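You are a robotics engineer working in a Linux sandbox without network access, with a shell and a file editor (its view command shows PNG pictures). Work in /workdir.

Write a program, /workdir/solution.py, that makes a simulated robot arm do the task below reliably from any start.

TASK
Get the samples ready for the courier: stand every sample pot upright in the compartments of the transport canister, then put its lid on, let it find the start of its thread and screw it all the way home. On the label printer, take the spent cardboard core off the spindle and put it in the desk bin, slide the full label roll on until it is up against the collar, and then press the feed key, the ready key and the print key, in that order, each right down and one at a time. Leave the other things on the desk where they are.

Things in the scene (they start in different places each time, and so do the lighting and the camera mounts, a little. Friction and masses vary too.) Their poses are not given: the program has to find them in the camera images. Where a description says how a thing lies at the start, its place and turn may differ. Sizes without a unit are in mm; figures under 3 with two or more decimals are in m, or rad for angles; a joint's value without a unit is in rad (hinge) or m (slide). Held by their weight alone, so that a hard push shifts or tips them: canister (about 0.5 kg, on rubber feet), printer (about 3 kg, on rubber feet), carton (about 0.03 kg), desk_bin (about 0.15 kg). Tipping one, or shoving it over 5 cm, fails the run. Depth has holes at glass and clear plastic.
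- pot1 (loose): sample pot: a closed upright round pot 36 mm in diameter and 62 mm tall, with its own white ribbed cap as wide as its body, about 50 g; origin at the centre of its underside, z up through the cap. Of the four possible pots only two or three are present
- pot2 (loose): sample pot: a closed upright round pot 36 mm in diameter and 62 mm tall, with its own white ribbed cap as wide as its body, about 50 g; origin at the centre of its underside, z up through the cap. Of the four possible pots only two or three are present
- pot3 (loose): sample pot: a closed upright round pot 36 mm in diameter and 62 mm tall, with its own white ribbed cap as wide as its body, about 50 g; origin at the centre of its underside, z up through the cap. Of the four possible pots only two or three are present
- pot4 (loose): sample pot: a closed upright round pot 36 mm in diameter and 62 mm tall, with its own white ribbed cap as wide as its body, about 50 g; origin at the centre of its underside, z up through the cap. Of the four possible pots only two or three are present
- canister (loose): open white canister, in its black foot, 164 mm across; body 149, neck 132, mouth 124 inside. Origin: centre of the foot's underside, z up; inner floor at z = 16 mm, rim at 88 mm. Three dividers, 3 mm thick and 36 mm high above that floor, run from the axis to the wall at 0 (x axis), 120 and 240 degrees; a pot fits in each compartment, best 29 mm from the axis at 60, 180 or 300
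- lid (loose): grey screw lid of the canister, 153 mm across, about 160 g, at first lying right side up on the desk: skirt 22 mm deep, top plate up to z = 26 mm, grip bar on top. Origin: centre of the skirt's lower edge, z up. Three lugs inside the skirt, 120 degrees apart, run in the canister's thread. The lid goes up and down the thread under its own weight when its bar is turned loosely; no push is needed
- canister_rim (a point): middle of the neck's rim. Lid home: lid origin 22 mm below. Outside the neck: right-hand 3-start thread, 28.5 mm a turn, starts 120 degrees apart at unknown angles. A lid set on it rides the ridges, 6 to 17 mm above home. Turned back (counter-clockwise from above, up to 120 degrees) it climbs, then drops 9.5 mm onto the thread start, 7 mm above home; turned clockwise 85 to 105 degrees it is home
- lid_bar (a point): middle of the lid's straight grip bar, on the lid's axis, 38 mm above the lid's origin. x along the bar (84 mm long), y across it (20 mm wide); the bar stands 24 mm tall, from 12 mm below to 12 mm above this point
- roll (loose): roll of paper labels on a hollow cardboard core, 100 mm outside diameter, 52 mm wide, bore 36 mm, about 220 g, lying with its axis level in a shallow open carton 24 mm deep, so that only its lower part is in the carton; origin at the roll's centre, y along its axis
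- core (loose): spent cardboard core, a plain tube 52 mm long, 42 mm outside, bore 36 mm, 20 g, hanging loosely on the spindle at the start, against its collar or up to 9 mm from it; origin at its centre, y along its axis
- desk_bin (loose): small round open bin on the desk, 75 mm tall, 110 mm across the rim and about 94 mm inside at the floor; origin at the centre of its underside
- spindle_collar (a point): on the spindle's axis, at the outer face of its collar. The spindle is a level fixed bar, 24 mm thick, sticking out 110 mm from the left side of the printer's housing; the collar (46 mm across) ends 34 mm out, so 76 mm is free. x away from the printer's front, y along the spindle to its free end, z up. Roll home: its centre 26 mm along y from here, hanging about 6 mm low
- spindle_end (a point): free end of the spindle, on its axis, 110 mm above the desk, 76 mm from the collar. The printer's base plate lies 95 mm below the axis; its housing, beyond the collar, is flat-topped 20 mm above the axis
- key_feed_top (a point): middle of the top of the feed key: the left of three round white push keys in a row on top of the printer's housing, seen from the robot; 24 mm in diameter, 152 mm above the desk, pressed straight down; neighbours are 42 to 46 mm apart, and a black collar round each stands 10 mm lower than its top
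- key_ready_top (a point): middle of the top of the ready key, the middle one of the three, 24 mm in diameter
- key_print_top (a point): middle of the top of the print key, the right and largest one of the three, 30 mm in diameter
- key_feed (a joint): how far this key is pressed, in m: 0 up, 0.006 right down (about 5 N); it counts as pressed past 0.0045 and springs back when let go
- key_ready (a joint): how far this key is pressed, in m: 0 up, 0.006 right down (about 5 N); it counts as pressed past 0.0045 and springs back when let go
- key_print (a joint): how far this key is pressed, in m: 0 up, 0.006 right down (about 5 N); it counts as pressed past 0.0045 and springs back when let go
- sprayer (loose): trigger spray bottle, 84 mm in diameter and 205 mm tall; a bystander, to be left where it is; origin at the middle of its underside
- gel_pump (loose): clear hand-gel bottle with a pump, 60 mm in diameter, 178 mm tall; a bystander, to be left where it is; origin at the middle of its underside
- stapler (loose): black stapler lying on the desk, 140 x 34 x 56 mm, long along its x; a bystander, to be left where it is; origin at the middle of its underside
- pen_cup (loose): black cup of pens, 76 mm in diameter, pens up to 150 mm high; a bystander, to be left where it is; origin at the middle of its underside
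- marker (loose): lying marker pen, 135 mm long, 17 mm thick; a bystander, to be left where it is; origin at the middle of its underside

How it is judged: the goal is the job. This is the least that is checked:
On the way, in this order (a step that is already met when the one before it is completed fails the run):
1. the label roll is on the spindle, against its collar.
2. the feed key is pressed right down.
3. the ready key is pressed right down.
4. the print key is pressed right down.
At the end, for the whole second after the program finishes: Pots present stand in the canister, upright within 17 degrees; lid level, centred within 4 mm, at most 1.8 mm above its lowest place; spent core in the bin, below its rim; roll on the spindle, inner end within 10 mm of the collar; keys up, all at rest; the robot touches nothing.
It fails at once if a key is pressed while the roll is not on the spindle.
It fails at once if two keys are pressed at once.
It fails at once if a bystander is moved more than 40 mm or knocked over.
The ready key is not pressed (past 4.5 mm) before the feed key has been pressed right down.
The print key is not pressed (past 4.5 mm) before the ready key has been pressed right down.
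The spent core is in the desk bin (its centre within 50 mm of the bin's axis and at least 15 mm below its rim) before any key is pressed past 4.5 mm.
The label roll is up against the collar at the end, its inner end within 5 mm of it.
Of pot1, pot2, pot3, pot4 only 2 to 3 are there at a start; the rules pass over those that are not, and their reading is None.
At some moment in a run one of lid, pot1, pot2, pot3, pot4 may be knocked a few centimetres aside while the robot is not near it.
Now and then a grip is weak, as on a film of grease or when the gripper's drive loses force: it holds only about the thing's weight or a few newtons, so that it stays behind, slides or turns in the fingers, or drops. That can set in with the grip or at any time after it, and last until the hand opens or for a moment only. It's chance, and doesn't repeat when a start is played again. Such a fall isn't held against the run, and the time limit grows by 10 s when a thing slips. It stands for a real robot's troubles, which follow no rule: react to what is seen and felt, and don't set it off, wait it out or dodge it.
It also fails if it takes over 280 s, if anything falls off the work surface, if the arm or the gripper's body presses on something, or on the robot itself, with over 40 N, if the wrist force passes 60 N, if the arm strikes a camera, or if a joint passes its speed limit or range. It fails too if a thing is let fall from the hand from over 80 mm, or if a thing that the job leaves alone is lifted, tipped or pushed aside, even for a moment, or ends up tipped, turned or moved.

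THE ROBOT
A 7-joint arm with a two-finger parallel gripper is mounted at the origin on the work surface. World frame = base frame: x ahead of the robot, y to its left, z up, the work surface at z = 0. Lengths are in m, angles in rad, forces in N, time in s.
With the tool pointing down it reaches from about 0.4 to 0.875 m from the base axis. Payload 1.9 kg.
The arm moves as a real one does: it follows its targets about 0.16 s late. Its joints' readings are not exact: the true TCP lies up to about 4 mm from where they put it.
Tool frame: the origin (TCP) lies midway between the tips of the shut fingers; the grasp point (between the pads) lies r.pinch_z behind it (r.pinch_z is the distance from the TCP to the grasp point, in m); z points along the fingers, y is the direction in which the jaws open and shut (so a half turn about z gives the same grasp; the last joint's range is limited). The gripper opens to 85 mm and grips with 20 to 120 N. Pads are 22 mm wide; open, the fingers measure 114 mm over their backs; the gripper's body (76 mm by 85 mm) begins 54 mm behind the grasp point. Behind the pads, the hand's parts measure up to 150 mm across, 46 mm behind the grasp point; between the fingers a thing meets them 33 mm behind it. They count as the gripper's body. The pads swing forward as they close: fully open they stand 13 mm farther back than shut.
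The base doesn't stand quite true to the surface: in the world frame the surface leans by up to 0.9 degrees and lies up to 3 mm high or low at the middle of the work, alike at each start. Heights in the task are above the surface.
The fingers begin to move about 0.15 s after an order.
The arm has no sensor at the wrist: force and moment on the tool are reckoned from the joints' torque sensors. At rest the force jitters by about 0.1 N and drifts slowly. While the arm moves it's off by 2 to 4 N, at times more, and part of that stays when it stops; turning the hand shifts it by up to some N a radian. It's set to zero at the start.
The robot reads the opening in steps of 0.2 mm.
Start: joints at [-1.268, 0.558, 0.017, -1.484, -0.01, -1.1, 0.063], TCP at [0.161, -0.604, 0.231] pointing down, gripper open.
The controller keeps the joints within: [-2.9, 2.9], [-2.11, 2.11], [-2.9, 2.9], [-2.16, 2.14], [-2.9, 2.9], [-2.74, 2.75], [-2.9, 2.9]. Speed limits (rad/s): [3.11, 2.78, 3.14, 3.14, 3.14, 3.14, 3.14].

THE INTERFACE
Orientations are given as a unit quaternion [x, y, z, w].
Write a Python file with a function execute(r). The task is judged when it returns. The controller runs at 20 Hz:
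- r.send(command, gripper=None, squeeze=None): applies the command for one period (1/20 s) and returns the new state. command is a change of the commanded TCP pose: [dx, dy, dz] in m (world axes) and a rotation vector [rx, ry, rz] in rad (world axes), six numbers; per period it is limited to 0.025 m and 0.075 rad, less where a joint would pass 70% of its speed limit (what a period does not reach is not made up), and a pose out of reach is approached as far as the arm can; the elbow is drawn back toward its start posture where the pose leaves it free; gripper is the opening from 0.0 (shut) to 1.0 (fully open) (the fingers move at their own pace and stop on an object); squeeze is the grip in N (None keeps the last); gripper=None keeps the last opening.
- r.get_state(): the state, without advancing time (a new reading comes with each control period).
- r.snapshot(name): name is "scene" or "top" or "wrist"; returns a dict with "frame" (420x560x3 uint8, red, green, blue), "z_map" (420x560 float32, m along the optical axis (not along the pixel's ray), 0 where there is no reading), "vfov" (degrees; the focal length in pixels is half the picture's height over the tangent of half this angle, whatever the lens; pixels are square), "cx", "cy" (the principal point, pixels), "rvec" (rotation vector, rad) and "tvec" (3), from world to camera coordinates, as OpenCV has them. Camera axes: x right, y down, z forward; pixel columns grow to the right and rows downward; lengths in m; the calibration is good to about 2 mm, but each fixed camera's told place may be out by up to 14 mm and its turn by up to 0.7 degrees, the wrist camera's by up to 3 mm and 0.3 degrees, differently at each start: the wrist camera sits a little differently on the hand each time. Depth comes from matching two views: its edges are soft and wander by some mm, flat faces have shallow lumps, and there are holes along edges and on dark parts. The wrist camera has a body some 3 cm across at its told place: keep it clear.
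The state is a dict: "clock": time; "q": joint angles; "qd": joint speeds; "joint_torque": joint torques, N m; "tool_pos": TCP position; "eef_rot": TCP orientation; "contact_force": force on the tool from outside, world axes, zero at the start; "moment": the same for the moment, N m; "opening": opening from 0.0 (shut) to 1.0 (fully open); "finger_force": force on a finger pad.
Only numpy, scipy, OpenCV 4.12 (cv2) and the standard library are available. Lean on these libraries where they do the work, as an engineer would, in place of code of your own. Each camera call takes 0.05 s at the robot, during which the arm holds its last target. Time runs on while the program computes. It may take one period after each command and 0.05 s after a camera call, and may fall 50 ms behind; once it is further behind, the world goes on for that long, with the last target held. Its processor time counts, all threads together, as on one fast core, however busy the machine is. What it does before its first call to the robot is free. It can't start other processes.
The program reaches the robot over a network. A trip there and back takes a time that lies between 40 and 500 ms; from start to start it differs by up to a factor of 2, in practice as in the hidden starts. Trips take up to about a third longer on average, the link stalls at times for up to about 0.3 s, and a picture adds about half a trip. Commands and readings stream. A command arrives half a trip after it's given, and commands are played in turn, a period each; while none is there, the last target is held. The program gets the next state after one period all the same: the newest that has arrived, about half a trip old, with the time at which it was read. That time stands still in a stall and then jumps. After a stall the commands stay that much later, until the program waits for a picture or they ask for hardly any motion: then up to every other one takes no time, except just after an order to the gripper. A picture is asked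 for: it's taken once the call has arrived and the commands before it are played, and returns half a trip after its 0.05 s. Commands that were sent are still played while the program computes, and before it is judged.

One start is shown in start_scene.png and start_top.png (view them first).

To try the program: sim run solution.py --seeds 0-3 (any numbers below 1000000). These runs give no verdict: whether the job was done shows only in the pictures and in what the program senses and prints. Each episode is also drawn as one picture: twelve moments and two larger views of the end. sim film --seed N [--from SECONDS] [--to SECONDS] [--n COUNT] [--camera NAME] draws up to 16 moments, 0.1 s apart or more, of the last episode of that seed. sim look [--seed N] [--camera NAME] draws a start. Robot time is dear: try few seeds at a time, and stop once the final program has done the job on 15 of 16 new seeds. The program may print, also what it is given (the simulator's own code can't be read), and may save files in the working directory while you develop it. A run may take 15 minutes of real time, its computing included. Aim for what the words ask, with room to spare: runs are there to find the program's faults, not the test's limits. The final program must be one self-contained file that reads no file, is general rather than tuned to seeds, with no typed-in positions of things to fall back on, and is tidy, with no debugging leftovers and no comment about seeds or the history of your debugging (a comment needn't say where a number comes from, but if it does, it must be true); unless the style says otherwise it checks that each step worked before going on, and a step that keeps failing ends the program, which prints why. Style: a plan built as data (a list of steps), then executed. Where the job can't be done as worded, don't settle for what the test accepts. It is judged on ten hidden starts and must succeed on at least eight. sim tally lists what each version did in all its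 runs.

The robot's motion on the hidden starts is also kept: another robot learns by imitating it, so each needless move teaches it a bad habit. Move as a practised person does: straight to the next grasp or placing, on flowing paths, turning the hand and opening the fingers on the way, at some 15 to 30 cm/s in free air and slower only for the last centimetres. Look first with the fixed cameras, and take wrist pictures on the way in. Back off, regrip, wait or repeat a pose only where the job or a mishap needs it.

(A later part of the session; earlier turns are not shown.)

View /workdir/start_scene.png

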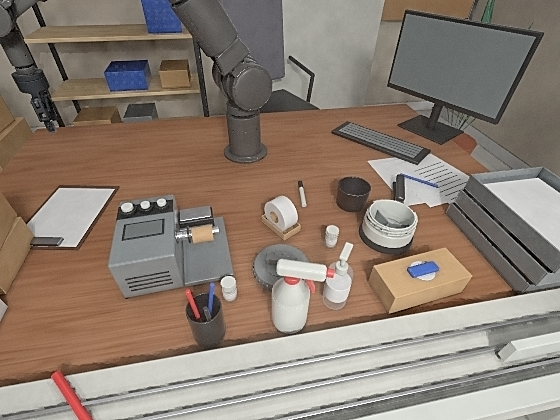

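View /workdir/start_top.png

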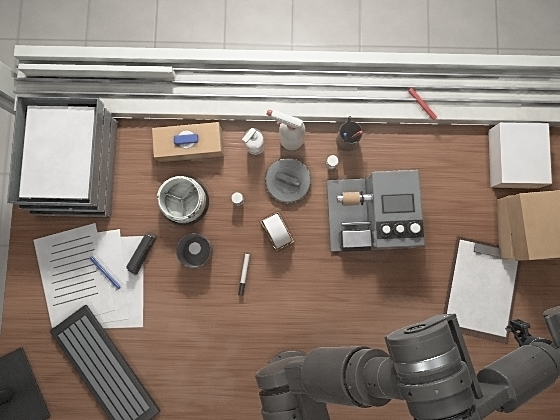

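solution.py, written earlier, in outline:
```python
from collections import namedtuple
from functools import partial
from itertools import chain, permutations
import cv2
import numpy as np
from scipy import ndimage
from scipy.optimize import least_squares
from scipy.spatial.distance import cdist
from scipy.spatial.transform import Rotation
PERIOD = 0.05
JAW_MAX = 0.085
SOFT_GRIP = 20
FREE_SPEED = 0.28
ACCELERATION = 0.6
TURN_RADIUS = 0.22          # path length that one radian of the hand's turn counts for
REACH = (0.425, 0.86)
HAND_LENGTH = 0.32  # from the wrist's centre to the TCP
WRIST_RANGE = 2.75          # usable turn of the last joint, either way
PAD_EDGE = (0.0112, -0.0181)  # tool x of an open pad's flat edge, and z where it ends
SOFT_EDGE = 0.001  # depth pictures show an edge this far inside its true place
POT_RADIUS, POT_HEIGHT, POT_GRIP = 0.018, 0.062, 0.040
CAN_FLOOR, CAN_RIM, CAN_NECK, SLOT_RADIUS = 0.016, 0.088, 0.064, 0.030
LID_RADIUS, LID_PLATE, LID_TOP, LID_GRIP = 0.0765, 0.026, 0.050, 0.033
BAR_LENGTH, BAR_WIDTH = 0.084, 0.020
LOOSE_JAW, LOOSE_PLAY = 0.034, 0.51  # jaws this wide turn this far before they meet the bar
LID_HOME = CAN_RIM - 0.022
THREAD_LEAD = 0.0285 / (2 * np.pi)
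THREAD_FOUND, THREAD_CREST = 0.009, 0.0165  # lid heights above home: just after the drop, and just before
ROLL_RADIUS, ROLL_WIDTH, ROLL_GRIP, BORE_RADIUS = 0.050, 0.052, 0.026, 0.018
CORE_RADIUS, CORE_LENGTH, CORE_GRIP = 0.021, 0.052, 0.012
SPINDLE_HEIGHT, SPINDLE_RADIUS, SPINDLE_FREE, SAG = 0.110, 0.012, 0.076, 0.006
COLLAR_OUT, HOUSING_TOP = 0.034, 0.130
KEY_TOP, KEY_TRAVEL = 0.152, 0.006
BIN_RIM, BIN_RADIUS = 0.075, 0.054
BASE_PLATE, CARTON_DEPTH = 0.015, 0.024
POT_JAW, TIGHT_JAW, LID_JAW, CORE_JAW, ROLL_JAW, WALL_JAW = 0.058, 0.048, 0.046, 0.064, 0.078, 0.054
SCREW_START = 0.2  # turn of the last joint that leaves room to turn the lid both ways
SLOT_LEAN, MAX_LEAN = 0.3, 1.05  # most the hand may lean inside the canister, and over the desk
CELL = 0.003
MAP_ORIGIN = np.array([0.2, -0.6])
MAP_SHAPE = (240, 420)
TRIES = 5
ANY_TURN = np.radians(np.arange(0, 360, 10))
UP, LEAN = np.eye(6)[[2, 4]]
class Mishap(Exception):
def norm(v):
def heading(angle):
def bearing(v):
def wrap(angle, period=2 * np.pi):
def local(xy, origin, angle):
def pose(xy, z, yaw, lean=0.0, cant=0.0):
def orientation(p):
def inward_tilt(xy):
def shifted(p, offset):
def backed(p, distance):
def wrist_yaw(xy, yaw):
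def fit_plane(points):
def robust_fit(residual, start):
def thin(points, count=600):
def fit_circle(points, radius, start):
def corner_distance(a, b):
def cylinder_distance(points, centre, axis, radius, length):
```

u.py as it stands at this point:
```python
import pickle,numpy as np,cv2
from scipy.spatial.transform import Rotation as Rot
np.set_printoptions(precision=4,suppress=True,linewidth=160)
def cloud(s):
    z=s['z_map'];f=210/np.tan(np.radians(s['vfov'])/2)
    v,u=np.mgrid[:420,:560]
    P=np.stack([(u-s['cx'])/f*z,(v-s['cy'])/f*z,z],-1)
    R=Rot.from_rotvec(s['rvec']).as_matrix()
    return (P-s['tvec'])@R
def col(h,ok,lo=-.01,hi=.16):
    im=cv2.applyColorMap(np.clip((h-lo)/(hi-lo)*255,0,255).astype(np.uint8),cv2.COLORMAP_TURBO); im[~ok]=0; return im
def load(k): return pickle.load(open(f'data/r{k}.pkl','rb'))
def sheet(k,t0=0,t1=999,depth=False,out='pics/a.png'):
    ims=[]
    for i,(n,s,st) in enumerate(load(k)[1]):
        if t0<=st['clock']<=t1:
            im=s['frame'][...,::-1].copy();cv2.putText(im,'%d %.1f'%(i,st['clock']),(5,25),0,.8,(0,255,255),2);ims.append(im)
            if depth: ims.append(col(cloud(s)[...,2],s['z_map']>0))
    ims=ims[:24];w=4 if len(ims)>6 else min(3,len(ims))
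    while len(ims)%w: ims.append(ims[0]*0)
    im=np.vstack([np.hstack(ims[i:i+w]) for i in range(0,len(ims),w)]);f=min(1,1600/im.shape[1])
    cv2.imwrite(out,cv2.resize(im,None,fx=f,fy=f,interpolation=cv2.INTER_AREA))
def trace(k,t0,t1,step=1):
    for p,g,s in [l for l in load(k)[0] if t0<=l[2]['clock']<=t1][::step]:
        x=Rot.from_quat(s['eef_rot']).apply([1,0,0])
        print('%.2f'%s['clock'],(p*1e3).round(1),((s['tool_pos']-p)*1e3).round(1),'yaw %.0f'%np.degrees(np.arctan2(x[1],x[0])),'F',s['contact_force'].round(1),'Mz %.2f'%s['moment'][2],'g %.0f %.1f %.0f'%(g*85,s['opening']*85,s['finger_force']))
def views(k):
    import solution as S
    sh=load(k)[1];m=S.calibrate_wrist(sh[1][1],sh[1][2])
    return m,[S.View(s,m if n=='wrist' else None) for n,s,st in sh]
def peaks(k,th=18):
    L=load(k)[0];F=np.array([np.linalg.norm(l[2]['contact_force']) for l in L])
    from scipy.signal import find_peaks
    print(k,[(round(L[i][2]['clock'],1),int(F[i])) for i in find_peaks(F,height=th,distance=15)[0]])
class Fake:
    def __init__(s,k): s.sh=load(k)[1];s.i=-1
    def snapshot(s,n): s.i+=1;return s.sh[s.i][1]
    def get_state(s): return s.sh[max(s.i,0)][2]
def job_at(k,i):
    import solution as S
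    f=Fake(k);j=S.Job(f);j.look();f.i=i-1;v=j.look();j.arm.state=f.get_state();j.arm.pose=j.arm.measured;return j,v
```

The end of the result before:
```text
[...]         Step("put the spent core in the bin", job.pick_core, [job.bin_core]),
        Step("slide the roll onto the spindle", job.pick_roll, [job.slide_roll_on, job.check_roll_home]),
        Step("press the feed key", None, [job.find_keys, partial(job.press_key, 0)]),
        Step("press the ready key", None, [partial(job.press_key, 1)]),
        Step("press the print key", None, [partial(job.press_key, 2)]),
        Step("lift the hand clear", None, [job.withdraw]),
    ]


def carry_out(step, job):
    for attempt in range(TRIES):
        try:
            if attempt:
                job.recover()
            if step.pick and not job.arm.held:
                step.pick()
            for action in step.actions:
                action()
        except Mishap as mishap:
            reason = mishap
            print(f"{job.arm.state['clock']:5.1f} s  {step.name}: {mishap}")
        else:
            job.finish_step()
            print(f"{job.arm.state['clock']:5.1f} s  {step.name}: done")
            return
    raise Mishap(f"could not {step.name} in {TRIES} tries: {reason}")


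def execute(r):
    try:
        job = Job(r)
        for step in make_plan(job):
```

```bash
cd /workdir && cat > t.py <<'E'
from u import *
from solution import *
ims=[]
for f in ('w_46','w_226'):
    sh=pickle.load(open(f'data/{f}.pkl','rb'))[1];v=View(sh[0][1]);m=DeskMap(v)
    c,_=m.canister();r,_=m.roll();l,_=m.lid()
    caps=m.band(.04,.075)&m.white
    for xy,rad in [(c,.085),(r,.05),(l,.075)]: caps&=norm(m.xy-xy)>rad
    P=m.find([(caps, 0, 0.013), (m.height < 0.035, 0.026, 0.034), (m.height < 0.08, 0, 0.024)], 0.6, 5)
    K=m.find([(m.band(0.138, 0.165) & m.white, 0, 0.009),(m.band(0.12, 0.16) & (m.value < 110), 0.016, 0.022)], 0.5, 6)
    print(P,K,r)
    s=sh[0][1];im=s['frame'][...,::-1].copy();fo=210/np.tan(np.radians(s['vfov'])/2)
    im=cv2.resize(im,None,fx=1.5,fy=1.5)
    for L,z,co in((P,.062,(0,0,255)),(K,.152,(0,255,0))):
      for i,p in enumerate(L):
        q=Rot.from_rotvec(s['rvec']).apply([*p,z])+s['tvec'];u=(q[:2]/q[2]*fo+[s['cx'],s['cy']])*1.5
        cv2.putText(im,str(i),tuple(u.astype(int)),0,.6,co,2)
    ims.append(im)
cv2.imwrite('pics/a.png',np.hstack(ims))
E
python3 t.py; tail -8 solution.py
```

View /workdir/pics/a.png

```text
[array([0.5183, 0.1699]), array([0.6209, 0.189 ]), array([ 0.6281, -0.0828]), array([0.8405, 0.321 ])] [array([ 0.5507, -0.3321]), array([ 0.5525, -0.2904]), array([ 0.548 , -0.3795])] [ 0.4763 -0.0543]
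[array([0.5698, 0.1568]), array([ 0.5927, -0.2037])] [array([ 0.3731, -0.4143]), array([ 0.3759, -0.3722]), array([ 0.3705, -0.4615]), array([ 0.461 , -0.4065])] [ 0.452 -0.12 ]
    try:
        job = Job(r)
        for step in make_plan(job):
            carry_out(step, job)
    except Mishap as mishap:
        print(f"Stopped: {mishap}")
    else:
        print("The job is done.")
```

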